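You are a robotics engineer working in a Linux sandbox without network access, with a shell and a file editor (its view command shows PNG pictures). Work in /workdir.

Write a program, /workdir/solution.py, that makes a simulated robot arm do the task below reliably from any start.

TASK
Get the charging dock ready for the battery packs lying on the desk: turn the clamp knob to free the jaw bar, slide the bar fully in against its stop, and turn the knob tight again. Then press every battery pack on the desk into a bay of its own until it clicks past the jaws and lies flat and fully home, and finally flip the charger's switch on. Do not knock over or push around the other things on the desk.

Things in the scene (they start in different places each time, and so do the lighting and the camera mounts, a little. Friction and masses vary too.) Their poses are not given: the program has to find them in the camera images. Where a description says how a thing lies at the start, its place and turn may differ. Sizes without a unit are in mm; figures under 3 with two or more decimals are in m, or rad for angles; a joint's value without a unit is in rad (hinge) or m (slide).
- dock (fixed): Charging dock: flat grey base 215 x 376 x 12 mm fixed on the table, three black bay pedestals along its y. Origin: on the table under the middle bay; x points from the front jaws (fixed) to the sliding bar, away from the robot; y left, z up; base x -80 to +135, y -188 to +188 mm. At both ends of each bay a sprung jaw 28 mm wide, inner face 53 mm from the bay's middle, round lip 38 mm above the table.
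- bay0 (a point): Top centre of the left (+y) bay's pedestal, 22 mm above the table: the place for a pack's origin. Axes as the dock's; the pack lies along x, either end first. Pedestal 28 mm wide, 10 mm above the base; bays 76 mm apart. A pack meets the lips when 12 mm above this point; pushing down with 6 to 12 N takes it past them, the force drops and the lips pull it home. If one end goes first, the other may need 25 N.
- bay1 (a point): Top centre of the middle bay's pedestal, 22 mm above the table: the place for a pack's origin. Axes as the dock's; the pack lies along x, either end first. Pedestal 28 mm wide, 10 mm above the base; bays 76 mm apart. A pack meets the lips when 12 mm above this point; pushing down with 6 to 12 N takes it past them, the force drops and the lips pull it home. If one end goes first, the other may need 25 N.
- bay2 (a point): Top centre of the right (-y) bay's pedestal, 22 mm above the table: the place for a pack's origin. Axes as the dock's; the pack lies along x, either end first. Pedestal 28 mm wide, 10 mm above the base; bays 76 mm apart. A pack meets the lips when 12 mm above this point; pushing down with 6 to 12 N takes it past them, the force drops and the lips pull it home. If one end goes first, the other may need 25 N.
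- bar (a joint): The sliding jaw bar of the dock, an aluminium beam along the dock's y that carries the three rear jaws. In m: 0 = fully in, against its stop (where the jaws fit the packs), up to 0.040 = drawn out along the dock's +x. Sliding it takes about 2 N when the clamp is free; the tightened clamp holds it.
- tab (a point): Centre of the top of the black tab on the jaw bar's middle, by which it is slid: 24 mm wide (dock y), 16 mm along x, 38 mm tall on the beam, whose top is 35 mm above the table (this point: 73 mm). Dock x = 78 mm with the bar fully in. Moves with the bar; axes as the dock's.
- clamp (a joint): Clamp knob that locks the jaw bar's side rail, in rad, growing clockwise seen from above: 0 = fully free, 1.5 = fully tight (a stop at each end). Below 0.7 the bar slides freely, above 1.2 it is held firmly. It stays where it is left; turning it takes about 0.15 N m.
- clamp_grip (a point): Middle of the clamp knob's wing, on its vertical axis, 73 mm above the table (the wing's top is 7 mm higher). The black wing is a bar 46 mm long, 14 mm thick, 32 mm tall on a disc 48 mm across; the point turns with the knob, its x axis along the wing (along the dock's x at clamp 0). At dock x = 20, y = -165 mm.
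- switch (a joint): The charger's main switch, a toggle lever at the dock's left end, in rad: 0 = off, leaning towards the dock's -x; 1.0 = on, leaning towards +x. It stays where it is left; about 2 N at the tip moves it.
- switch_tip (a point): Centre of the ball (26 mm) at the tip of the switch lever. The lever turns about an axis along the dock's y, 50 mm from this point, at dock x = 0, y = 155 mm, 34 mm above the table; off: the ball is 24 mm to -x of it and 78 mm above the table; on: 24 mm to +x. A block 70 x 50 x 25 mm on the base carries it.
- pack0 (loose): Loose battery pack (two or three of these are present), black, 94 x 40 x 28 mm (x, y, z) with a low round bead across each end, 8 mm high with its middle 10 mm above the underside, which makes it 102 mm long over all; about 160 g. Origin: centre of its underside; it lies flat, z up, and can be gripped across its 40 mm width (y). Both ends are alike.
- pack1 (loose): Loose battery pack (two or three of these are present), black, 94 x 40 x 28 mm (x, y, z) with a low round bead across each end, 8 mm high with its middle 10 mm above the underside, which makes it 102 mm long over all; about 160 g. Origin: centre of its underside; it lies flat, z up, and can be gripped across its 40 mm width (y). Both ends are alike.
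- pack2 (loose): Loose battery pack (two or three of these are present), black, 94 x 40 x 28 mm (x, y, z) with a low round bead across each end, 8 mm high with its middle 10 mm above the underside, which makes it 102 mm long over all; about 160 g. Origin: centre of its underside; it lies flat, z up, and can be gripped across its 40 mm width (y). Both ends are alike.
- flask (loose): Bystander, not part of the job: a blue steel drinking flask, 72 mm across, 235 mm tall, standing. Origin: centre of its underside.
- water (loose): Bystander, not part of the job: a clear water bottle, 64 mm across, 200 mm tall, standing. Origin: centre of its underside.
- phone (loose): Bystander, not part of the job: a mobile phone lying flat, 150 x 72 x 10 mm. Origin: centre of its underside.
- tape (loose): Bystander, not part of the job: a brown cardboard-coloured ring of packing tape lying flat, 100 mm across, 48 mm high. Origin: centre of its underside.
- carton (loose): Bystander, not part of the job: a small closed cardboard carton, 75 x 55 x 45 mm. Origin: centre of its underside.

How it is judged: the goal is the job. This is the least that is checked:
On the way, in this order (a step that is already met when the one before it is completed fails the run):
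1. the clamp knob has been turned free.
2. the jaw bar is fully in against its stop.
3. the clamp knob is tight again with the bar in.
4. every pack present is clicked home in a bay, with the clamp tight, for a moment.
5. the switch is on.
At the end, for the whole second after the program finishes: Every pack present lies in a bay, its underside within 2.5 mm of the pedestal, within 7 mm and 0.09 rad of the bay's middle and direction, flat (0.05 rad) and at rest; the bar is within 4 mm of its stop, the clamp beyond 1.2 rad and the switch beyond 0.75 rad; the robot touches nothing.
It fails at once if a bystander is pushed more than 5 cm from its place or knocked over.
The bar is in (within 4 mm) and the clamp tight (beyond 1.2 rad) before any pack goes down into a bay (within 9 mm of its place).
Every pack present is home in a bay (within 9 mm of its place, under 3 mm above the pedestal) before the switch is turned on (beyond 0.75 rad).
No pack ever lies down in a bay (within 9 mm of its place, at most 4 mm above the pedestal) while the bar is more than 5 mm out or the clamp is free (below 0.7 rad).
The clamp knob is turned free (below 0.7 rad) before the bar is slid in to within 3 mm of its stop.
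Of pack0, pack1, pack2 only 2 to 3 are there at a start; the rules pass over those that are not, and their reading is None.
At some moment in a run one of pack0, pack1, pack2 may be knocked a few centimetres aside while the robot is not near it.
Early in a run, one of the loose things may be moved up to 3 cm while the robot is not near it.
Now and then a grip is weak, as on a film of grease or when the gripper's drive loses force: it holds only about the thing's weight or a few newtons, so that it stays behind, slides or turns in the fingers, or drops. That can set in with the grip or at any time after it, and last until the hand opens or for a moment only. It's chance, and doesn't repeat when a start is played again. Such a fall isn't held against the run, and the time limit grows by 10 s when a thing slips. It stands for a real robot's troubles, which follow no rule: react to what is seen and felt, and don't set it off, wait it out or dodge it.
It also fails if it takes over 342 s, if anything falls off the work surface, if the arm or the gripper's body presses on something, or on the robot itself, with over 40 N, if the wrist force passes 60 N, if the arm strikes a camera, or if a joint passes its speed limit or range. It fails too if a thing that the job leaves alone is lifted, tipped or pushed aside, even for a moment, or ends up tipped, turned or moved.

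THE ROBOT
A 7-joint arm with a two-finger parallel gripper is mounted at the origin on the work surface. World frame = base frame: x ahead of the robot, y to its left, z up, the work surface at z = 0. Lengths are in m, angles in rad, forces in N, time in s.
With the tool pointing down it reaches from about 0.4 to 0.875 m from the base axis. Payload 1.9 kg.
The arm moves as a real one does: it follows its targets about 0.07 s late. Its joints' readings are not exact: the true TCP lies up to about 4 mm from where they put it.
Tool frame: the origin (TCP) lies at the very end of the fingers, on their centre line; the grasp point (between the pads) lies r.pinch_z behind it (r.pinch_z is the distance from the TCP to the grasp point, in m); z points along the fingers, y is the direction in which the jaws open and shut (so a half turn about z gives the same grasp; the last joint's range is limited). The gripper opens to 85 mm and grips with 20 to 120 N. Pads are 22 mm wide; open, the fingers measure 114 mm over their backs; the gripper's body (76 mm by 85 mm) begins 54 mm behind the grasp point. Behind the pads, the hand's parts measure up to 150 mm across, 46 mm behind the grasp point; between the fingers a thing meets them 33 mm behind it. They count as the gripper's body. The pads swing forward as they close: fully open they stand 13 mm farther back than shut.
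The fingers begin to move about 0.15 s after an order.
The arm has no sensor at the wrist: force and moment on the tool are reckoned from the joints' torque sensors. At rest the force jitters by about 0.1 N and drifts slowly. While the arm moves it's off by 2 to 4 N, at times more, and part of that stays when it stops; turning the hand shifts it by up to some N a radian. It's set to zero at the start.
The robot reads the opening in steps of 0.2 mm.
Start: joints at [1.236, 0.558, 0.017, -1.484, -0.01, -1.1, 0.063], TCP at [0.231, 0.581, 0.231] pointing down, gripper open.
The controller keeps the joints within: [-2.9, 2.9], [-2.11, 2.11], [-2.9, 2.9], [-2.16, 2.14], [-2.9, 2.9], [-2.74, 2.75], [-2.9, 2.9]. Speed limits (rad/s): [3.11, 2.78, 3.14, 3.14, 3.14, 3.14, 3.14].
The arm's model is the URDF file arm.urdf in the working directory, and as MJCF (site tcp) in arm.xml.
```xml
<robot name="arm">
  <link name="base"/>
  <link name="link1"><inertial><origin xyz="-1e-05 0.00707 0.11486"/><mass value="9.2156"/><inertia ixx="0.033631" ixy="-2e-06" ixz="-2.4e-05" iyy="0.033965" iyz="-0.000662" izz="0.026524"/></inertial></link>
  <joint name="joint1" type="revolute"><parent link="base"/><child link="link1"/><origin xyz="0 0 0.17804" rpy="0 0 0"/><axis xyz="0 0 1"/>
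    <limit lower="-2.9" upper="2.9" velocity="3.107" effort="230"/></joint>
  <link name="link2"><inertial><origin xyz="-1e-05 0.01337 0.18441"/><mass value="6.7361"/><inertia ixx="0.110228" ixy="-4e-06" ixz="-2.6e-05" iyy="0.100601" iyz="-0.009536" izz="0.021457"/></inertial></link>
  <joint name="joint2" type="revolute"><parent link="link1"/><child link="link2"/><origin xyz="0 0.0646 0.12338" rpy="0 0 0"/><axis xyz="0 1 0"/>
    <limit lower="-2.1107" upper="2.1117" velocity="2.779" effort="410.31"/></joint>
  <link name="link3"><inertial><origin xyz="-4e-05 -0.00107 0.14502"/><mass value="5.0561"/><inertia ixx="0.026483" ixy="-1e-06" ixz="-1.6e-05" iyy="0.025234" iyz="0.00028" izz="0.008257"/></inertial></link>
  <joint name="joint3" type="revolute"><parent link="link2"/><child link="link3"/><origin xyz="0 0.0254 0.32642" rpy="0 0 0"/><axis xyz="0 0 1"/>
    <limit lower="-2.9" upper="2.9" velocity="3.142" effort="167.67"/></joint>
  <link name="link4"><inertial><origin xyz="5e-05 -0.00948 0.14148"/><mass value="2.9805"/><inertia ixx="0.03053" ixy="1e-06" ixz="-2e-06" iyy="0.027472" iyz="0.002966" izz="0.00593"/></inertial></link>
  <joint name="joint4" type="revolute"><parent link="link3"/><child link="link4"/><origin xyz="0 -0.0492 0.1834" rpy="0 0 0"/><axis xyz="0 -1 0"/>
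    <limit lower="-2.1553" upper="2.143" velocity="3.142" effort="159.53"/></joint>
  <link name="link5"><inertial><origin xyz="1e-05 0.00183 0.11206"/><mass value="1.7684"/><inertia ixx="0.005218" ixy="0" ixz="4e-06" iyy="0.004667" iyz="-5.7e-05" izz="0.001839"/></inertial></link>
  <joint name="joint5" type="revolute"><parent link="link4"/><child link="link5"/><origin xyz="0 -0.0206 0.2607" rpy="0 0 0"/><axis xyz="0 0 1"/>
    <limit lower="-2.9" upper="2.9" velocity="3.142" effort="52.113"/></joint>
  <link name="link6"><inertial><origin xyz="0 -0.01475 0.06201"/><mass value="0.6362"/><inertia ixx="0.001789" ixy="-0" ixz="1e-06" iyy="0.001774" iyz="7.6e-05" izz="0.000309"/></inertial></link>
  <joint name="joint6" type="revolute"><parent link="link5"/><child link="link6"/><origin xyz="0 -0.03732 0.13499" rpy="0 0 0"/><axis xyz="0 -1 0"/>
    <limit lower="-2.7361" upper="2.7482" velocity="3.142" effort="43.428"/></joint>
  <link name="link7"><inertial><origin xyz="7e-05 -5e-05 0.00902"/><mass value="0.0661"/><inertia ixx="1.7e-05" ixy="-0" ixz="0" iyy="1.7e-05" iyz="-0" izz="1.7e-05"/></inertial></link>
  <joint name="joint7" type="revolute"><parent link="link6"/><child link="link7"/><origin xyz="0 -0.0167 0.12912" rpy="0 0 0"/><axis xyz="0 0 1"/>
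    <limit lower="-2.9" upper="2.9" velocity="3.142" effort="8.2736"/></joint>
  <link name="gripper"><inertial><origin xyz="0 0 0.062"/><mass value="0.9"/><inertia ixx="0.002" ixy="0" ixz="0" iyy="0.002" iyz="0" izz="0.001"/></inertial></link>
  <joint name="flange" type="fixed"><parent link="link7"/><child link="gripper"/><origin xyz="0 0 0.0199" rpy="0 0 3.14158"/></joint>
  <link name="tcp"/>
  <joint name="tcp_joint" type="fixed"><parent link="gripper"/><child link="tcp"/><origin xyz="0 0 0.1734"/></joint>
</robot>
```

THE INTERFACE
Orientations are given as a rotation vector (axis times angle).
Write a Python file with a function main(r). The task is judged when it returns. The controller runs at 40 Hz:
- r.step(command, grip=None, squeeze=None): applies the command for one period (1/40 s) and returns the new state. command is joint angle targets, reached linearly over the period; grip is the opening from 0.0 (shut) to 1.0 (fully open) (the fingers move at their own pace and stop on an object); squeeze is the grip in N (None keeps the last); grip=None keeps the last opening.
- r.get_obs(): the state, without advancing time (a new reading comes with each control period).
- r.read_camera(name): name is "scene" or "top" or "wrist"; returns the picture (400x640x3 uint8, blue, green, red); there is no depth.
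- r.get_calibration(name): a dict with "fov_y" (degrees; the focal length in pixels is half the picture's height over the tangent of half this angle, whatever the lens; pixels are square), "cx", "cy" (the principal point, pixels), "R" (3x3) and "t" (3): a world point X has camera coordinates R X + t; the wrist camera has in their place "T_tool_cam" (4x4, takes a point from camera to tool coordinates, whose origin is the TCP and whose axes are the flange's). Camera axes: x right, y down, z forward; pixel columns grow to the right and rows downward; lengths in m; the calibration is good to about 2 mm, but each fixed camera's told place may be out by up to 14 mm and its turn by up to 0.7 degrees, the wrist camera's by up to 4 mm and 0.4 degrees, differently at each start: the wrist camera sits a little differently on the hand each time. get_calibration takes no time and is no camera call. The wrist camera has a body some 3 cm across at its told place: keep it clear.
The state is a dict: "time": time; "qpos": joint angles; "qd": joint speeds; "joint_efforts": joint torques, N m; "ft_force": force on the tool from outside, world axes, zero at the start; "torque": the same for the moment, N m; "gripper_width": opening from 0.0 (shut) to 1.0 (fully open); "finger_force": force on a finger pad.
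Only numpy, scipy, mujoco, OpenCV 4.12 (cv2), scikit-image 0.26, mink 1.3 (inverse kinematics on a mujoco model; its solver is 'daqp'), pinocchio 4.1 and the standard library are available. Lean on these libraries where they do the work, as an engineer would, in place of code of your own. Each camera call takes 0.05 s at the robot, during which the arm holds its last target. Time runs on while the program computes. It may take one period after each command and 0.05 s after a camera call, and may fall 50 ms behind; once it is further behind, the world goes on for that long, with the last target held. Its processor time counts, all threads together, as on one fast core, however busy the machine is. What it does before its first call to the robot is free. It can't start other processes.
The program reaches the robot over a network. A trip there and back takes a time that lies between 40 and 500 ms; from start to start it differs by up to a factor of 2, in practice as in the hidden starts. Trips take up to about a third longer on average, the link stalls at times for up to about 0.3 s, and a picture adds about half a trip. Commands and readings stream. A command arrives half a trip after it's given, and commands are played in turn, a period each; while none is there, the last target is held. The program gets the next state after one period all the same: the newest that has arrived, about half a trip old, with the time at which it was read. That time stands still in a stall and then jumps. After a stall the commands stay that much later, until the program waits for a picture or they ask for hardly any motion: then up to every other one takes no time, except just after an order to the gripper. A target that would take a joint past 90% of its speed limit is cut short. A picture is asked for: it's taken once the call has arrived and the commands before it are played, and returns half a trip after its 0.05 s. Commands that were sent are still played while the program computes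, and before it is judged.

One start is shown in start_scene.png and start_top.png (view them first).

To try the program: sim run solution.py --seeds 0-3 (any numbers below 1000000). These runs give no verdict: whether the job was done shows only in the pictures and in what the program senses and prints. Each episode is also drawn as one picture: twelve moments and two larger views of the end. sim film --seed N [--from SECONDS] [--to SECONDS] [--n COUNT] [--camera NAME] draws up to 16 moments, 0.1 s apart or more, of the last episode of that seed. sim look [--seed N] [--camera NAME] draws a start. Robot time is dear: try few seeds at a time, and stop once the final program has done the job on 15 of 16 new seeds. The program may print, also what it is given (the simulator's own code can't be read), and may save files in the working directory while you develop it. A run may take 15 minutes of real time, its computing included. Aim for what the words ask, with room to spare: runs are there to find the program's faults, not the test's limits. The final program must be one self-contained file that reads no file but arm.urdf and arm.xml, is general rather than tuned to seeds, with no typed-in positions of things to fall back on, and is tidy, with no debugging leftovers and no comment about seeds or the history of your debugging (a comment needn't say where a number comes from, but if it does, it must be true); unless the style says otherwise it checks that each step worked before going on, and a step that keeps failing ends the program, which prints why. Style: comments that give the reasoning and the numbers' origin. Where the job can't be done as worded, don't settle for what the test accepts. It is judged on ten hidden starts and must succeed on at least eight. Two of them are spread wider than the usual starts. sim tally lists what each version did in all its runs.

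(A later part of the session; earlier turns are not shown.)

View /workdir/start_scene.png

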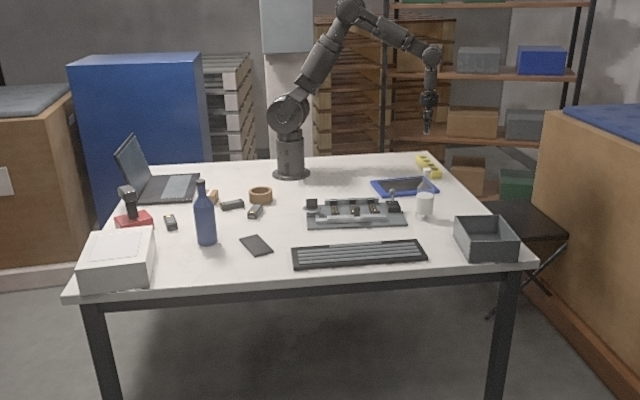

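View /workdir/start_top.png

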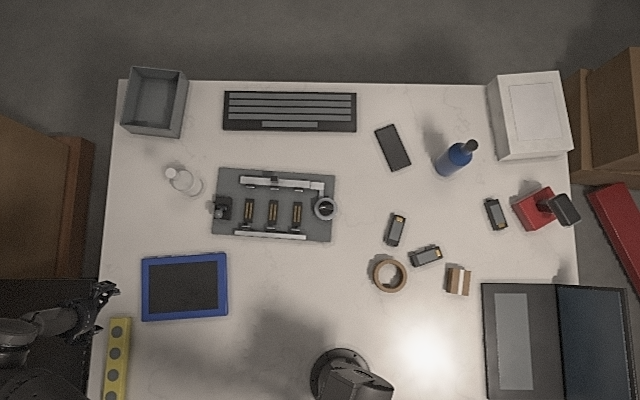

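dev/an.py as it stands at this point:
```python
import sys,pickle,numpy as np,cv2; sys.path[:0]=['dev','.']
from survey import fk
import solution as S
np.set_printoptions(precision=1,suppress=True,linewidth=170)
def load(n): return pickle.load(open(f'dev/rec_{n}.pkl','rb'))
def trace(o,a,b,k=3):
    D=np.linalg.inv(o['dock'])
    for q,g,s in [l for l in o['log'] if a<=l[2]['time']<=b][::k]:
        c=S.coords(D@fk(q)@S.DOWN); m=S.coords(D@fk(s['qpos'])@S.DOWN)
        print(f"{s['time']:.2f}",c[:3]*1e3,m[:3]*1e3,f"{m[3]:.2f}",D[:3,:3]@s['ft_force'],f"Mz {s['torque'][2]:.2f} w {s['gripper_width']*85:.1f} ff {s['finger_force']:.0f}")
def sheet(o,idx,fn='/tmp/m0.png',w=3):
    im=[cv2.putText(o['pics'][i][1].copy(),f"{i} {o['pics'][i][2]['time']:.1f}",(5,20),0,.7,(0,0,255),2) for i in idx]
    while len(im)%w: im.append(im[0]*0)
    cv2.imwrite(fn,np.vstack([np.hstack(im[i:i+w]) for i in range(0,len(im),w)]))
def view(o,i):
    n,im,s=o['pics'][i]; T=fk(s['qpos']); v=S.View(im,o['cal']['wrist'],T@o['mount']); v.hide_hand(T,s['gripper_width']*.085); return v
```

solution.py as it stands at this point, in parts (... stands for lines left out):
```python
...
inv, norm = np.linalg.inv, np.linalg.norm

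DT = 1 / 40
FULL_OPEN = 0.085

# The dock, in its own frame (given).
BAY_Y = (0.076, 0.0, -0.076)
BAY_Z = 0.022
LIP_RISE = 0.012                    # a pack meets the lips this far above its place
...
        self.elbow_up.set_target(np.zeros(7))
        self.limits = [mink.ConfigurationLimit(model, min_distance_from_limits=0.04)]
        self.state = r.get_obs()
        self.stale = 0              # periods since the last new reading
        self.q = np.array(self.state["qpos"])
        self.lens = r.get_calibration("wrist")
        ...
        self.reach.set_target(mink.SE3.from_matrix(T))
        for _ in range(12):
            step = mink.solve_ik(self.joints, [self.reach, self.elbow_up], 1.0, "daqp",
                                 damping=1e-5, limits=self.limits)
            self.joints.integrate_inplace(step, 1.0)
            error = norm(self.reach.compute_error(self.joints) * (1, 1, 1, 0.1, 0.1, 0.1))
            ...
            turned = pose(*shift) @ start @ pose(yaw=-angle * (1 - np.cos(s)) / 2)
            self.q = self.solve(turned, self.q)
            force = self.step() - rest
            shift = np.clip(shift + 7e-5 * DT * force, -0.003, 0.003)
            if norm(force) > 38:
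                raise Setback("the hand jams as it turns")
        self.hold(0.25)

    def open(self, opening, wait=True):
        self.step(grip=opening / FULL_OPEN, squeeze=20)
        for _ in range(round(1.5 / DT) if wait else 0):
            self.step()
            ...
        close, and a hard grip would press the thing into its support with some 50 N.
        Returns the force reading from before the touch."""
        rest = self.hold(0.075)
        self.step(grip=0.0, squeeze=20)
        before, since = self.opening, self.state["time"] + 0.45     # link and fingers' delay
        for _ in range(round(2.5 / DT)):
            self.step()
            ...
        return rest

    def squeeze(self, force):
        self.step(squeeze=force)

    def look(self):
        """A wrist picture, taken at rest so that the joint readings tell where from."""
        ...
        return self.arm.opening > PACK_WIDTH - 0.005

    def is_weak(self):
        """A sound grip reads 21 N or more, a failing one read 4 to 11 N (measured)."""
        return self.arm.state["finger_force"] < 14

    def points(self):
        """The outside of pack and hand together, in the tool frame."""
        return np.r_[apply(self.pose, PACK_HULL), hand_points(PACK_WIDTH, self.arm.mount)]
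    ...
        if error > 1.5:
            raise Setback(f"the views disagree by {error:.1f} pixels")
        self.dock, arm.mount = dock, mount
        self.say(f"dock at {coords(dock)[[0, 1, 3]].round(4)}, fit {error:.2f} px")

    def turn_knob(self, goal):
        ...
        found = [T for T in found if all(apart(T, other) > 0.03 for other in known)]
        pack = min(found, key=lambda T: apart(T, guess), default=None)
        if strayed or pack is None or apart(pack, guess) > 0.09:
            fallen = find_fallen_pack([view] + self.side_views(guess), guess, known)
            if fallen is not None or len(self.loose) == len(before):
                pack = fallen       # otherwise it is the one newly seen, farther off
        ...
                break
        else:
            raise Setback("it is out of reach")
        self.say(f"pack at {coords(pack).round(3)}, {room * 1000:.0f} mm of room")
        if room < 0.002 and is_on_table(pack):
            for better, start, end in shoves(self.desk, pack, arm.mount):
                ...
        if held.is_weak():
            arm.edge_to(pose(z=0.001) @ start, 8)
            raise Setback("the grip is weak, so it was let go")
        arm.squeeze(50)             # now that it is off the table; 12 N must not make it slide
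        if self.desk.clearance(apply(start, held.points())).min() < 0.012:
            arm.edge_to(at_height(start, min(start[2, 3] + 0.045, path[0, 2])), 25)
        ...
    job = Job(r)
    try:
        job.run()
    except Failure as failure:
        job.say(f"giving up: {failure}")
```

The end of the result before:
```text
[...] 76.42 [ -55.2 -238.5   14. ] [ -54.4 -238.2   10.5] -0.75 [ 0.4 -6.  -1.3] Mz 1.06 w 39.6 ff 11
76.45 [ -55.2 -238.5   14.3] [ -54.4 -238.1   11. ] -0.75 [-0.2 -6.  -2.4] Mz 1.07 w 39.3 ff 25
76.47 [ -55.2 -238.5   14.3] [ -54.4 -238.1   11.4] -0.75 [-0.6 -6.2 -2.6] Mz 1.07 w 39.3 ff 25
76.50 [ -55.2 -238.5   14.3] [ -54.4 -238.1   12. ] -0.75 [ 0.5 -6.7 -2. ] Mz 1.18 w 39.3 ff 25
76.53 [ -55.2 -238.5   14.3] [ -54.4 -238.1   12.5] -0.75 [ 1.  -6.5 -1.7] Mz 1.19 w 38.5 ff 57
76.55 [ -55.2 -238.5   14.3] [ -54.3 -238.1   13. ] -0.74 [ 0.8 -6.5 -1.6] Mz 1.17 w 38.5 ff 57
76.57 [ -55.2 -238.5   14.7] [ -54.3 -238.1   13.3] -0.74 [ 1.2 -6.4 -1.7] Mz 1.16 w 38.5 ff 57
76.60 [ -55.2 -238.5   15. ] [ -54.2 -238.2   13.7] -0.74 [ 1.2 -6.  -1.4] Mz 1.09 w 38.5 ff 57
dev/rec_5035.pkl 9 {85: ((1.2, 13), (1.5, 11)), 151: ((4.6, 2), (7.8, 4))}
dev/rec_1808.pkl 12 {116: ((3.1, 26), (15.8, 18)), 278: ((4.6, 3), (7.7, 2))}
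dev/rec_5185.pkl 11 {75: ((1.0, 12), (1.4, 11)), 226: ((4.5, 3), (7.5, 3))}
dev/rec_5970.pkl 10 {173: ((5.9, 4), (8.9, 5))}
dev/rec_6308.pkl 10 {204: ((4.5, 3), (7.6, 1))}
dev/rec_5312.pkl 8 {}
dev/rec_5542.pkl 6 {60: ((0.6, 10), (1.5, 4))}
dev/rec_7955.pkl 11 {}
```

```bash
cd /workdir; python - <<'E'
exec(open('dev/ed.py').read())
rep("damping=1e-5","damping=1e-9")
rep("shift = np.clip(shift + 7e-5 * DT * force, -0.003, 0.003)","shift += 7e-5 * DT * (force - np.clip(force, -6, 6))    # turning shifts the reading")
rep("        self.stale = 0 ","        self.squeezing = LIGHT_GRIP\n        self.stale = 0 ")
rep("FULL_OPEN = 0.085\n","FULL_OPEN = 0.085\nLIGHT_GRIP = 20                     # the gripper's least force\nFIRM_GRIP = 50                      # the lips' 12 N must not make a pack slide\n")
rep("self.step(grip=opening / FULL_OPEN, squeeze=20)","self.step(grip=opening / FULL_OPEN, squeeze=LIGHT_GRIP)")
rep("        self.step(grip=0.0, squeeze=20)\n","        self.squeeze(LIGHT_GRIP)\n")
rep("        self.step(squeeze=force)\n","        self.squeezing = force\n        self.step(grip=0.0, squeeze=force)\n")
rep("arm.squeeze(50)             # now that it is off the table; 12 N must not make it slide","arm.squeeze(FIRM_GRIP)      # now that it is off the table")
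between('        """A sound grip reads',"    def points",'''        """A sound grip reads about the force asked for, a weak one 20 to 55 % of it (measured)."""
        return self.arm.state["finger_force"] < 0.7 * self.arm.squeezing

''')
rep('''            fallen = find_fallen_pack([view] + self.side_views(guess), guess, known)''','''            known += [T for T in self.loose if not any(T is F for F in found + [guess])]
            fallen = find_fallen_pack([view] + self.side_views(guess), guess, known)''')
rep('''f"pack at {coords(pack).round(3)}, {room * 1000:.0f} mm of room"''','''f"pack at {pack[:3, 3].round(3)}, {room * 1000:.0f} mm of room for the hand"''')
rep('''f"dock at {coords(dock)[[0, 1, 3]].round(4)}, fit {error:.2f} px"''','''f"dock at {dock[:2, 3].round(3)}, turned {coords(dock)[3]:.2f} rad"''')
rep("    except Failure as failure:","    except (Failure, Setback) as failure:")
s=''.join(l for l in s.splitlines(True) if 'DEBUG' not in l)
save()
E
sed -n '/^# -* the arm/,$p' solution.py | head -330
```

```bash
cd /workdir; sed -n '/^# -* the arm/,$p' solution.py | tail -n +331
```

```bash
cd /workdir; cat > dev/t6.py <<'E'
from an import *
import glob
ims=[]
for n in (7955,5035,6308,5185,1808,5542):
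    o=load(n); d=S.Desk(); ct=o['cal']['top']; T=np.eye(4);T[:3,:3]=ct['R'];T[:3,3]=ct['t']
    top=S.View(o['pics'][0][1],ct,np.linalg.inv(T))
    rough=S.search(top,S.DOCK_LOOK,S.BAY_Z,(.58,0),.42,np.arange(-.3,.31,.06),.005); top.T=S.pose(*(o['dock']-rough)[:3,3])@top.T; d.observe(top)
    idx=[i for i,p in enumerate(o['pics']) if i>8 and fk(p[2]['qpos'])[2,3]>.26 and fk(p[2]['qpos'])[1,3]<-.1]
    v=view(o,idx[0]); d.observe(v)
    bg=top.flatten(top.image,S.pose(z=0.0),d.XS,d.YS)
    for h,c in((.004,(255,255,0)),(.04,(0,255,0)),(.16,(0,0,255)),(.2,(255,0,255))):
        cv2.drawContours(bg,cv2.findContours(np.uint8(d.things>h),1,1)[0],-1,c,1)
    ims.append(cv2.resize(bg[:290,40:400][::-1,::-1],None,fx=1.7,fy=1.7))
cv2.imwrite('/tmp/m0.png',np.vstack([np.hstack(ims[:3]),np.hstack(ims[3:])]))
E
python dev/t6.py
```

View /tmp/m0.png

```text
# ---------------------------------------------------------------- the arm

class Arm:
    """Cartesian moves that stop on a bump, the gripper, and the cameras."""

    def __init__(self, r):
        self.r = r
        model = mujoco.MjModel.from_xml_path("arm.xml")
        self.joints = mink.Configuration(model)
        self.reach = mink.FrameTask("tcp", "site", 1.0, 0.3)
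        # The spare joint stays near zero (elbow up) unless a limit calls for it.
        self.elbow_up = mink.PostureTask(model, [0, 0, 0.003, 0, 0, 0, 0])
        self.elbow_up.set_target(np.zeros(7))
        self.limits = [mink.ConfigurationLimit(model, min_distance_from_limits=0.04)]
        self.state = r.get_obs()
        self.squeezing = LIGHT_GRIP
        self.stale = 0              # periods since the last new reading
        self.q = np.array(self.state["qpos"])
        self.lens = r.get_calibration("wrist")
        self.mount = np.array(self.lens["T_tool_cam"])

    def fk(self, q):
        self.joints.update(np.asarray(q))
        return self.joints.get_transform_frame_to_world("tcp", "site").as_matrix()

    @property
    def target(self):
        return self.fk(self.q)

    @property
    def tool(self):
        return self.fk(self.state["qpos"])

    @property
    def opening(self):
        return self.state["gripper_width"] * FULL_OPEN

    def solve(self, T, q):
        self.joints.update(q)
        self.reach.set_target(mink.SE3.from_matrix(T))
        for _ in range(12):
            step = mink.solve_ik(self.joints, [self.reach, self.elbow_up], 1.0, "daqp",
                                 damping=1e-9, limits=self.limits)
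            self.joints.integrate_inplace(step, 1.0)
            error = norm(self.reach.compute_error(self.joints) * (1, 1, 1, 0.1, 0.1, 0.1))
            if error < 2e-5:
                break
        if error > 5e-4 or abs(self.joints.q[2]) > 1.0:
            raise Setback("a pose is out of reach")
        return self.joints.q

    def plan(self, path):
        """Joint angles and TCP positions along rows of hand_coords, every 10 mm or 0.1 rad."""
        knots = [hand_coords(self.target)]
        for row in path:
            n = int(norm((row - knots[-1]) * (100, 100, 100, 10, 10, 10))) + 1
            knots += list(np.linspace(knots[-1], row, n + 1)[1:])
        qs = [self.q]
        for knot in knots[1:]:
            qs.append(self.solve(pose(*knot) @ DOWN, qs[-1]))
        return np.array(qs), np.array(knots)[:, :3]

    def can_reach(self, poses):
        """Can the arm pass through these poses, with something to spare at the elbow?"""
        try:
            qs, _ = self.plan([hand_coords(T) for T in poses])
        except Setback:
            return False
        return np.abs(qs[:, 2]).max() < 0.6

    def step(self, **gripper):
        """One control period; returns the force."""
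        before, self.state = self.state["time"], self.r.step(self.q, **gripper)
        self.stale = self.stale + 1 if self.state["time"] == before else 0
        return np.array(self.state["ft_force"])

    def hold(self, seconds):
        """Stay put; returns the mean force."""
        return np.mean([self.step() for _ in range(round(seconds / DT))], 0)

    def settle(self, within=0.0015):
        """Wait until the readings show the arm at its target and still. Friction holds it a
        millimetre or so short for up to a second."""
        recent = []
        for _ in range(round(1.5 / DT)):
            self.step()
            recent.append(self.tool[:3, 3])
            if (len(recent) > 4 and norm(recent[-1] - recent[-5]) < 0.0002
                    and np.abs(self.q - self.state["qpos"]).max() < 0.004
                    and norm(recent[-1] - self.target[:3, 3]) < within):
                return

    def follow(self, path, speed, stop, even=False, rest=None):
        """Move along the path at this mean speed. If stop(force) says so, halt where the arm
        was when it felt that, and return True. The force reading drifts and shifts with the
        pose, so it is counted from `rest`, by default its value at the start."""
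        qs, points = self.plan(path)
        lengths = norm(np.diff(points, axis=0), axis=1)
        # A mean of 1 rad/s peaks at 1.9, two thirds of the lowest joint speed limit.
        times = np.r_[0, np.cumsum(np.maximum(lengths / speed, np.abs(np.diff(qs, axis=0)).max(1)))]
        duration = max(times[-1], 0.3, np.sqrt(5.8 * lengths.sum() / 1.2))      # 1.2 m/s^2 at most
        s = np.linspace(0, 1, int(duration / DT) + 2)[1:]
        rest = self.hold(0.075) if rest is None else rest
        for t in (s if even else s ** 3 * (10 - 15 * s + 6 * s * s)) * times[-1]:
            self.q = np.array([np.interp(t, times, joint) for joint in qs.T])
            force = self.step()
            while even and 2 < self.stale < 40:     # do not creep on blind while the link stalls
                force = self.step()
            if stop(force - rest):
                back = np.array(self.state["qpos"])
                for self.q in np.linspace(self.q, back, int(np.abs(back - self.q).max() / DT) + 3):
                    self.step()
                return True
        return False

    def move(self, T, speed=0.25, limit=20):
        """A straight move. 20 N is well above the force reading's error on the move."""
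        if self.follow([hand_coords(T)], speed, lambda force: norm(force) > limit):
            raise Setback("the hand bumped into something")

    def rise(self, z, speed=0.25):
        if self.target[2, 3] < z - 0.001:
            self.move(at_height(self.target, z), speed, limit=45)

    def travel(self, T, z):
        """Up to at least z, across, and down to T."""
        self.rise(z)
        self.move(at_height(T, max(z, T[2, 3])))
        if T[2, 3] < z - 0.001:
            self.move(T)

    def press(self, T, speed, limit, rest=None):
        """Creep towards T; True if something pushed back with `limit` on the way. Against a
        hard stop the force grows by 20 N a millimetre (measured) and is felt about 0.25 s
        late, so each mm/s of speed adds some 5 N to the limit."""
        self.settle()
        way = T[:3, 3] - self.target[:3, 3]
        return self.follow([hand_coords(T)], speed, even=True, rest=rest,
                           stop=lambda force: -force @ way > limit * norm(way) or norm(force) > 35)

    def edge_to(self, T, limit):
        """A move at close quarters. Joint friction bows a quick move by up to 6 mm (measured),
        a slow one by about 1 mm."""
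        if self.follow([hand_coords(T)], 0.014, lambda force: norm(force) > limit, even=True):
            raise Setback("the hand bumped into something")

    def twist(self, angle, rest):
        """Turn about the vertical while giving way to forces, so that the arm does not fight
        the knob's bearing. At 0.07 mm/s per N this is stable with delays of up to a second."""
        start, shift = self.target, np.zeros(3)
        for s in np.linspace(0, np.pi, round(2.5 / DT)):
            turned = pose(*shift) @ start @ pose(yaw=-angle * (1 - np.cos(s)) / 2)
            self.q = self.solve(turned, self.q)
            force = self.step() - rest
            shift += 7e-5 * DT * (force - np.clip(force, -6, 6))    # turning shifts the reading
            if norm(force) > 38:
                raise Setback("the hand jams as it turns")
        self.hold(0.25)

    def open(self, opening, wait=True):
        self.step(grip=opening / FULL_OPEN, squeeze=LIGHT_GRIP)
        for _ in range(round(1.5 / DT) if wait else 0):
            self.step()
            if abs(self.opening - opening) < 0.0015:
                break

    def grip(self, width):
        """Close on a thing of this width with the least force: the pads swing forward as they
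        close, and a hard grip would press the thing into its support with some 50 N.
        Returns the force reading from before the touch."""
        rest = self.hold(0.075)
        self.squeeze(LIGHT_GRIP)
        before, since = self.opening, self.state["time"] + 0.45     # link and fingers' delay
        for _ in range(round(2.5 / DT)):
            self.step()
            if abs(self.opening - before) > 0.0005:
                before, since = self.opening, self.state["time"]
            elif self.state["time"] > since + 0.2:
                break
        if abs(self.opening - width) > 0.004:
            raise Setback(f"the fingers closed to {self.opening * 1000:.0f} mm, not {width * 1000:.0f}")
        return rest

    def squeeze(self, force):
        self.squeezing = force
        self.step(grip=0.0, squeeze=force)

    def look(self):
        """A wrist picture, taken at rest so that the joint readings tell where from."""
        self.settle()
        image = self.r.read_camera("wrist")
        self.state = self.r.get_obs()
        view = View(image, self.lens, self.tool @ self.mount)
        view.hide_hand(self.tool, self.opening)
        return view

    def look_from_top(self):
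        lens = self.r.get_calibration("top")
        T = np.eye(4)
        T[:3, :3], T[:3, 3] = lens["R"], lens["t"]
        return View(self.r.read_camera("top"), lens, inv(T))


class Held:
    """A pack in the fingers; `pose` is its pose in the tool frame."""

    def __init__(self, arm, pack, on_table):
        self.arm = arm
        view = arm.look()
        if not on_table:            # the pads have centred and squared it
            x, _, z, yaw, pitch, _ = coords(DOWN @ inv(arm.tool) @ pack)
            pack = self.refit(view, arm.tool @ DOWN @ pose(x, 0, z, np.pi * round(yaw / np.pi), pitch))
        pack = fit([view], pack, PACK_EDGES, ON_TABLE)
        self.pose = inv(arm.tool) @ pack
        # One view alone misjudges depth by a millimetre or two, but the same way every time.
        self.bias = inv(fit([view], pack, PACK_EDGES, IN_HAND)) @ pack

    def is_there(self):
        return self.arm.opening > PACK_WIDTH - 0.005

    def is_weak(self):
        """A sound grip reads about the force asked for, a weak one 20 to 55 % of it (measured)."""
        return self.arm.state["finger_force"] < 0.7 * self.arm.squeezing

    def points(self):
        """The outside of pack and hand together, in the tool frame."""
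        return np.r_[apply(self.pose, PACK_HULL), hand_points(PACK_WIDTH, self.arm.mount)]

    def lowest(self, tool):
        return apply(tool @ self.pose, PACK_HULL)[:, 2].min()

    def refit(self, view, guess):
        T = fit([view], guess, PACK_EDGES, IN_HAND)
        if support(view, T, PACK_MARKS)[0] > 0.8:
            return T
        pads = self.arm.tool @ pose(z=-0.01)
        x, z, pitch = grid(np.arange(-0.015, 0.016, 0.003), np.arange(-0.004, 0.017, 0.004),
                           np.arange(-1, 1.01, 0.1))
        tries = pads @ pose(x, 0, z, 0, pitch) @ inv(pads) @ guess
        best = np.argsort(-support(view, tries, PACK_EDGES, 3))[:3]
        return max([T] + [fit([view], tries[i], PACK_EDGES, IN_HAND) for i in best],
                   key=lambda T: support(view, T, PACK_EDGES)[0])

    def remeasure(self):
        """Look at the pack again; returns how far any part of it has slid."""
        view, tool = self.arm.look(), self.arm.tool
        if not self.is_there():
            return 0.0
        seen = self.refit(view, tool @ self.pose @ inv(self.bias)) @ self.bias
        x, _, z, _, pitch, _ = coords(inv(tool @ self.pose) @ seen)
        before, now = self.pose, self.pose @ pose(x, 0, z, 0, pitch)
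        # Changing light alone shifts the fit, mostly in ways that hardly show in the picture:
        # believe only a shift of 3 pixels, which is about 1 mm along the pack.
        uv, _, shown = draw(view, tool @ np.array([before, now]), PACK_MARKS)
        if (norm(uv[1] - uv[0], axis=1) * shown[0]).max() > 3:
            self.pose = now
        return norm(apply(self.pose, PACK_HULL) - apply(before, PACK_HULL), axis=1).max()


# ---------------------------------------------------------------- the job

def is_on_table(pack):
    return pack[2, 3] == 0          # as set by flat_on_table()


def is_home(pack, bay):
    """Two views 10 cm apart give a pack's height to about 1.5 mm and its slope to 0.05 rad
    (measured). With one end not clicked it is some 5 mm high and slopes by 0.14 rad."""
    x, y, z, turn, pitch, _ = coords(inv(bay) @ pack)
    return np.hypot(x, y) < 0.005 and z < 0.003 and abs(np.sin(turn)) < 0.06 and abs(pitch) < 0.085


def hover_over(pack, grasp):
    """The tool pose for the last look: all of the pack in view, the neighbours below the tips."""
    return pose(z=0.04) @ pack @ pose(z=0.035) @ grasp


def end_first(bay, grasp):
    """A pack's place in the bay, whichever way round leaves the camera on the far side."""
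    return bay @ pose(yaw=0 if grasp[0, 0] > 0 else np.pi)


class Job:
    def __init__(self, r):
        self.arm = Arm(r)
        self.desk = Desk()
        self.dock = None
        self.seated = {}            # bay number: pose of the pack in it
        self.loose = []             # poses of the packs on the table, as last seen
        self.astray = None          # last known pose of a pack taken hold of but not seated

    def say(self, text):
        print(f"{self.arm.state['time']:6.1f} s  {text}")

    def attempt(self, what, action, tries=4):
        for _ in range(tries):
            try:
                return action()
            except Setback as setback:
                self.say(f"{what}: {setback}")
                self.let_go()
        raise Failure(f"{what} went wrong {tries} times")

    def let_go(self):
        """Open just enough to be free of whatever is held, and rise clear."""
        self.arm.open(min(self.arm.opening + 0.010, FULL_OPEN))
        self.arm.rise(DOCK_Z)

    def is_over_dock(self, T):
        x, y = (inv(self.dock) @ T)[:2, 3]
        return -0.08 < x < 0.135 and abs(y) < 0.188

    def over_dock(self, T):
        """Go to a pose above the dock: low if the hand is over it already."""
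        self.arm.travel(T, DOCK_Z if self.is_over_dock(self.arm.target) else SAFE_Z)

    def view_dock(self, x, y, z, yaw=0.0):
        self.over_dock(self.dock @ pose(x, y, z, yaw) @ DOWN)
        return self.arm.look()

    def bay(self, number):
        return self.dock @ pose(0, BAY_Y[number], BAY_Z)

    def run(self):
        top = self.arm.look_from_top()
        # The dock's x points away from the robot, so a quarter turn each way covers it.
        self.dock = rough = search(top, DOCK_LOOK, BAY_Z, (REACH, 0), 0.42,
                                   np.arange(-1.5, 1.51, 0.06), 0.005)
        self.attempt("measuring the dock", self.measure_dock)
        top.T = pose(*(self.dock - rough)[:3, 3]) @ top.T       # the dock shows its error
```

```text
        self.desk.observe(top)
        self.loose = find_packs(top, 0.6)

        self.attempt("freeing the clamp", lambda: self.turn_knob(0.1))
        self.attempt("sliding the bar in", self.slide_bar)
        self.attempt("tightening the clamp", lambda: self.turn_knob(KNOB_TIGHT))
        for _ in range(7):          # three packs, and a few false alarms
            if not self.attempt("looking for packs", self.packs_remain):
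                break
            self.attempt("seating a pack", self.seat_a_pack, tries=6)
        if len(self.seated) < 2 or len(self.seated) < 3 and self.loose:
            raise Failure(f"only {len(self.seated)} of the packs could be found and seated")
        self.attempt("switching on", self.switch_on)
        self.arm.rise(SAFE_Z)
        self.say("done")

    def measure_dock(self):
        arm = self.arm
        arm.open(FULL_OPEN)
        views = [self.view_dock(0.01, 0, SAFE_Z)]
        yaws = coords(self.dock)[3] + np.arange(-0.1, 0.11, 0.02)
        self.dock = search(views[0], DOCK_LOOK, BAY_Z, self.dock[:2, 3], 0.06, yaws, 0.002)
        # Views far apart fix the dock's direction, views turned both ways the camera's mount.
        # All keep the hand inside the dock's outline, away from whatever stands beside it.
        views += [self.view_dock(*place) for place in (
            (0, -0.03, 0.15, 1.5), (0, 0.08, 0.14, 0), (0, -0.12, 0.14, 0), (0, 0.03, 0.15, -1.5))]
        tools = [view.T @ inv(arm.mount) for view in views]
        dock, mount, error = calibrate(views, tools, arm.mount, self.dock)
        if error > 1.5:
            raise Setback(f"the views disagree by {error:.1f} pixels")
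        self.dock, arm.mount = dock, mount
        self.say(f"dock at {dock[:2, 3].round(3)}, turned {coords(dock)[3]:.2f} rad")

    def turn_knob(self, goal):
        arm = self.arm
        arm.open(0.060, wait=False)
        angle, axis = read_knob(self.view_dock(*KNOB_XY, DOCK_Z, goal - KNOB_TIGHT), self.dock)
        if abs(angle - goal) > 0.08:
            # The pads take the wing's upper 22 mm, 10 mm clear of its disc.
            grip = axis @ pose(z=KNOB_TOP - 0.022, yaw=-angle) @ DOWN
            arm.open(0.036, wait=False)
            arm.move(at_height(grip, KNOB_TOP + 0.015))
            arm.move(grip, 0.05, limit=12)
            arm.settle(0.0006)
            rest = arm.grip(0.014)  # ample for 0.15 N m, and the fingers yield at the stop
            arm.twist(angle - goal, rest)
            arm.open(0.060)
            arm.rise(DOCK_Z)
            angle, _ = read_knob(arm.look(), self.dock)
        if abs(angle - goal) > 0.12:
            raise Setback(f"the knob stands at {angle:.2f} rad")
        self.say(f"clamp at {angle:.2f} rad")

    def bar_position(self):
        # From here the camera is right above the beam, and sees none of its sides.
        return read_bar(self.view_dock(0.015, -0.025, DOCK_Z), self.dock)

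    def slide_bar(self):
        arm = self.arm
        out = self.bar_position()
        if out > 0.001:
            def on_tab(slide, z=TAB_TOP - 0.022):
                return self.dock @ pose(TAB_X + slide, 0, z) @ DOWN
            arm.open(0.044, wait=False)
            arm.move(on_tab(out, TAB_TOP + 0.025))
            arm.move(on_tab(out), 0.05, limit=12)
            arm.settle(0.0006)
            rest = arm.grip(0.024)
            if not arm.press(on_tab(min(out, 0.002)), 0.008, 14, rest):
                arm.press(on_tab(-0.005), 0.004, 10, rest)      # until the stop is felt
            arm.open(0.060)
            out = self.bar_position()
        if out > 0.0015:
            raise Setback(f"the bar is {out * 1000:.1f} mm out")
        self.say(f"bar at {out * 1000:.1f} mm")

    def view_desk(self, xy, z=SAFE_Z):
        """Look down on a place, bring the map and the list of loose packs up to date, and
        return the picture and the packs in it."""
        arm = self.arm
        arm.rise(DOCK_Z)
        above = pose(yaw=np.arctan2(xy[1], xy[0])) @ pose(np.clip(norm(xy), 0.42, 0.78), 0, z) @ DOWN
        arm.rise(SAFE_Z)
        arm.open(FULL_OPEN, wait=False)
        arm.move(above)
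        view = arm.look()
        self.desk.observe(view)
        found = [T for T in find_packs(view, 0.65) if not self.is_over_dock(T)]
        # A pack found within 9 cm of where one was is that one, knocked aside or better seen.
        gaps = np.reshape([[apart(a, b) for b in found] for a in self.loose],
                          (len(self.loose), len(found)))
        renewed = [i for i, j in zip(*linear_sum_assignment(np.minimum(gaps, 0.09))) if gaps[i, j] < 0.09]
        self.loose = found + [T for i, T in enumerate(self.loose) if i not in renewed]
        return view, found

    def packs_remain(self):
        """Is there a pack left to seat? Before saying no, look all round if a bay is empty,
        and see that the seated packs are still in place."""
        for bearing in (-0.4, -0.95, 0.15, 0.75):
            if len(self.seated) < 3 and not self.loose:
                self.view_desk(REACH * np.array([np.cos(bearing), np.sin(bearing)]), 0.36)
        if len(self.seated) < 3 and self.loose:
            return True
        view = self.view_dock(-0.02, -0.025, 0.16)
        for number, pack in self.seated.items():
            now = fit([view], pack, PACK_MARKS, LEVEL)
            if pack_score([view], now, MARKS_ONLY) < 0.5 or apart(now, pack) > 0.003:
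                self.astray = self.seated.pop(number)
                return True
        return False

    def next_pack(self):
        """Take a fresh look at the pack to do next and take it off the list; None if there is
        none after all. One that went astray comes first, as it may be lying on the dock."""
        strayed, before = self.astray is not None, self.loose
        guess = self.astray if strayed else max(self.loose, key=self.ease)
        known = [T for T in before if T is not guess] + list(self.seated.values())
        view, found = self.view_desk(guess[:2, 3])
        found = [T for T in found if all(apart(T, other) > 0.03 for other in known)]
        pack = min(found, key=lambda T: apart(T, guess), default=None)
        if strayed or pack is None or apart(pack, guess) > 0.09:
            known += [T for T in self.loose if not any(T is F for F in found + [guess])]
            fallen = find_fallen_pack([view] + self.side_views(guess), guess, known)
            if fallen is not None or len(self.loose) == len(before):
                pack = fallen       # otherwise it is the one newly seen, farther off
        if pack is None and strayed:
            # Going on without it would risk setting the next pack down on top of it.
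            raise Setback("the pack is not to be found label up")
        self.loose = [T for T in self.loose
                      if T is not guess and (pack is None or apart(T, pack) > 0.03)]
        return pack

    def side_views(self, place):
        """Two views from either side of a place, for depth. Over the dock they can be closer."""
        if self.is_over_dock(place):
            x, y = (inv(self.dock) @ place)[:2, 3]
            return [self.view_dock(x, np.clip(y + side, -0.16, 0.10), 0.19) for side in (0.06, -0.11)]
        centre, views = self.arm.target, []
        for side in (0.09, -0.09):
            self.arm.move(centre @ pose(y=side))
            views.append(self.arm.look())
        return views

    def lay_out(self, pack):
        others = [T for T in self.loose if T is not pack] + list(self.seated.values())
        self.desk.lay_out(self.dock, others, pack)

    def ease(self, pack):
        """Packs with room to grip go first, which makes room for the rest; then the nearest."""
        self.lay_out(pack)
        return grasps(self.desk, pack, self.arm.mount)[0][0] > 0.004, -apart(pack, self.dock)

    def seat_a_pack(self):
        arm = self.arm
        pack = self.next_pack()
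        if pack is None:
            self.say("no pack where one was expected")
            return
        self.astray = pack
        # The far bays are filled first, so that no pack is carried over a seated one.
        free = sorted(set(range(3)) - set(self.seated), key=lambda n: apart(self.bay(n), pack))
        number = free[0] if self.is_over_dock(pack) else free[:len(self.loose) + 1][-1]
        bay = self.bay(number)
        if not is_home(pack, bay):
            held = self.pick(pack, *self.choose_grasp(pack, bay))
            bay = end_first(bay, held.pose)
            self.carry(held, bay)
            self.insert(held, bay)
            pack = self.pack_in(bay)
            if not is_home(pack, bay):
                raise Setback("it is not home")
        self.seated[number], self.astray = pack, None
        self.say(f"pack home in bay {number}")

    def choose_grasp(self, pack, bay):
        """The best grasp (tool pose in the pack's frame, opening) with which the arm reaches
        both the pack and the bay. If there is no room for the fingers, make some."""
        arm = self.arm
        self.lay_out(pack)
        for room, tool, opening in grasps(self.desk, pack, arm.mount)[:120]:
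            grasp = inv(pack) @ tool
            hover, placed = hover_over(pack, grasp), end_first(bay, grasp) @ grasp
            if arm.can_reach([at_height(hover, SAFE_Z), hover, tool, placed]):
                break
        else:
            raise Setback("it is out of reach")
        self.say(f"pack at {pack[:3, 3].round(3)}, {room * 1000:.0f} mm of room for the hand")
        if room < 0.002 and is_on_table(pack):
            for better, start, end in shoves(self.desk, pack, arm.mount):
                if better > room + 0.001 and arm.can_reach([at_height(start, SAFE_Z), start, end]):
                    self.astray = pose(*(end - start)[:3, 3]) @ pack
                    self.shove(start, end)
                    raise Setback("there was no room to grip it, so it was pushed clear")
        return grasp, opening

    def shove(self, start, end):
        arm = self.arm
        arm.open(0.0)
        arm.travel(pose(z=0.045) @ start, SAFE_Z)
        arm.settle()
        arm.edge_to(start, 8)
        arm.move(end, 0.025, limit=10)
        arm.move(pose(*0.004 * (start - end)[:3, 3] / apart(start, end)) @ end)

    def pick(self, pack, grasp, opening):
        """Grip the pack, after a last look from just above it."""
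        arm = self.arm
        on_table = is_on_table(pack)
        arm.open(opening, wait=False)
        arm.travel(hover_over(pack, grasp), SAFE_Z)
        view = arm.look()
        pack = fit([view], pack, PACK_EDGES, ON_TABLE if on_table else LEVEL)
        if max(support(view, pack, edges)[0] for edges in (PACK_MARKS, PACK_EDGES)) < 0.55:
            raise Setback("it is not where it was")
        arm.move(pack @ pose(z=0.042) @ grasp)
        arm.settle()
        arm.edge_to(pack @ grasp, 8)
        arm.settle(0.0008)
        arm.grip(PACK_WIDTH)
        return Held(arm, pack, on_table)

    def carry(self, held, bay):
        arm = self.arm
        start, floor = arm.target, held.lowest(arm.target)
        for path in routes(self.desk, start, bay @ inv(held.pose), held):
            if arm.can_reach(pose(*path[::3].T) @ DOWN):
                break
        else:
            raise Setback("there is no way to the bay within reach")
        arm.edge_to(pose(z=0.005) @ start, 35)
        if held.is_weak():
            arm.edge_to(pose(z=0.001) @ start, 8)
            raise Setback("the grip is weak, so it was let go")
        arm.squeeze(FIRM_GRIP)      # now that it is off the table
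        if self.desk.clearance(apply(start, held.points())).min() < 0.012:
            arm.edge_to(at_height(start, min(start[2, 3] + 0.045, path[0, 2])), 25)
        arm.rise(path[0, 2], 0.08)
        slid = held.remeasure()
        if not held.is_there():
            raise Setback("it slipped out as it was lifted")
        if slid > 0.006 or held.is_weak():
            back = pose(z=max(0, floor - held.lowest(start)) + 0.002) @ start
            arm.edge_to(back, 8)
            raise Setback("it is not held firmly, so it was put back")

        def bumped(force):
            if held.is_there():
                self.astray = arm.tool @ held.pose
            return norm(force) > 20
        if arm.follow(path, 0.15, bumped):
            raise Setback("the hand bumped into something")
        arm.settle()
        if not held.is_there():
            raise Setback("it dropped on the way")

    def insert(self, held, bay):
        arm = self.arm
        self.astray = bay

        def tool(rise):
            """The tool pose that has the pack's lowest point this far above the pedestal. The
            hand makes up for a pack that has turned, as far as it can without nearing the tab."""
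            lean = coords(inv(held.pose) @ DOWN)[4] * np.sign(held.pose[0, 0])
            T = bay @ pose(pitch=np.clip(lean, -0.45, 0.45) - lean) @ inv(held.pose)
            return pose(z=BAY_Z + rise - held.lowest(T)) @ T

        if held.remeasure() > 0.004:
            arm.move(tool(LIP_RISE + 0.025), 0.04)
            held.remeasure()
        arm.edge_to(tool(LIP_RISE + 0.009), 10)     # the underside 2 mm above the lips' tops
        if not held.is_there():
            raise Setback("it dropped over the bay")
        # Through the lips (12 N at most), then more slowly on to the hard pedestal.
        if arm.press(tool(0.003), 0.004, 19):
            self.say("the pack met more than the lips' force")
        else:
            arm.press(tool(-0.005), 0.0025, 6)
        arm.open(0.050)             # no wider: the knob and the switch stand beside the end bays
        arm.edge_to(pose(z=0.018) @ arm.target, 25)
        arm.rise(DOCK_Z)

    def pack_in(self, bay):
        """The pose of the pack just put into this bay. The fit starts from each way it can be
        lying: home, on the lips, or with either end up."""
        self.arm.open(FULL_OPEN, wait=False)
        middle = (inv(self.dock) @ bay)[1, 3] + self.arm.mount[1, 3]
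        views = [self.view_dock(-0.02, middle + side, DOCK_Z) for side in (0.05, -0.05)]
        ways = bay @ pose(z=np.array([0, 1, 0.5, 0.5]) * LIP_RISE, pitch=[0, 0, 0.14, -0.14])
        pack = max((fit(views, T, PACK_MARKS, ANYHOW * (1, 1, 1, 1, 1, 0.2)) for T in ways),
                   key=lambda T: pack_score(views, T, MARKS_ONLY))
        if pack_score(views, pack, MARKS_ONLY) < 0.55:
            raise Setback("it is not to be seen in the bay")
        return pack

    def switch_on(self):
        """Push the ball over with the backs of the shut fingers. The hand has its narrow side
        outwards and leans in over the dock, since a bottle may stand just off this end."""
        arm = self.arm

        def at(x, z=0.067):
            return self.dock @ pose(x, SWITCH_PIVOT[1], z, -np.pi / 2, 0.17) @ DOWN
        arm.open(0.0, wait=False)
        self.over_dock(self.dock @ pose(0, 0.05, DOCK_Z, -np.pi / 2) @ DOWN)
        self.over_dock(at(-0.064, DOCK_Z))
        arm.move(at(-0.064), 0.06, limit=12)
        arm.move(at(-0.012), 0.035)
        arm.press(at(0.006), 0.008, 7)
        arm.move(at(-0.020))
        arm.rise(DOCK_Z)
        angle = read_switch(self.view_dock(-0.04, 0.10, 0.14, -0.3), self.dock)
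        if angle < 0.9:
            raise Setback(f"the switch stands at {angle:.2f} rad")
        self.say(f"switch at {angle:.2f} rad")


def main(r):
    job = Job(r)
    try:
        job.run()
    except (Failure, Setback) as failure:
        job.say(f"giving up: {failure}")
```

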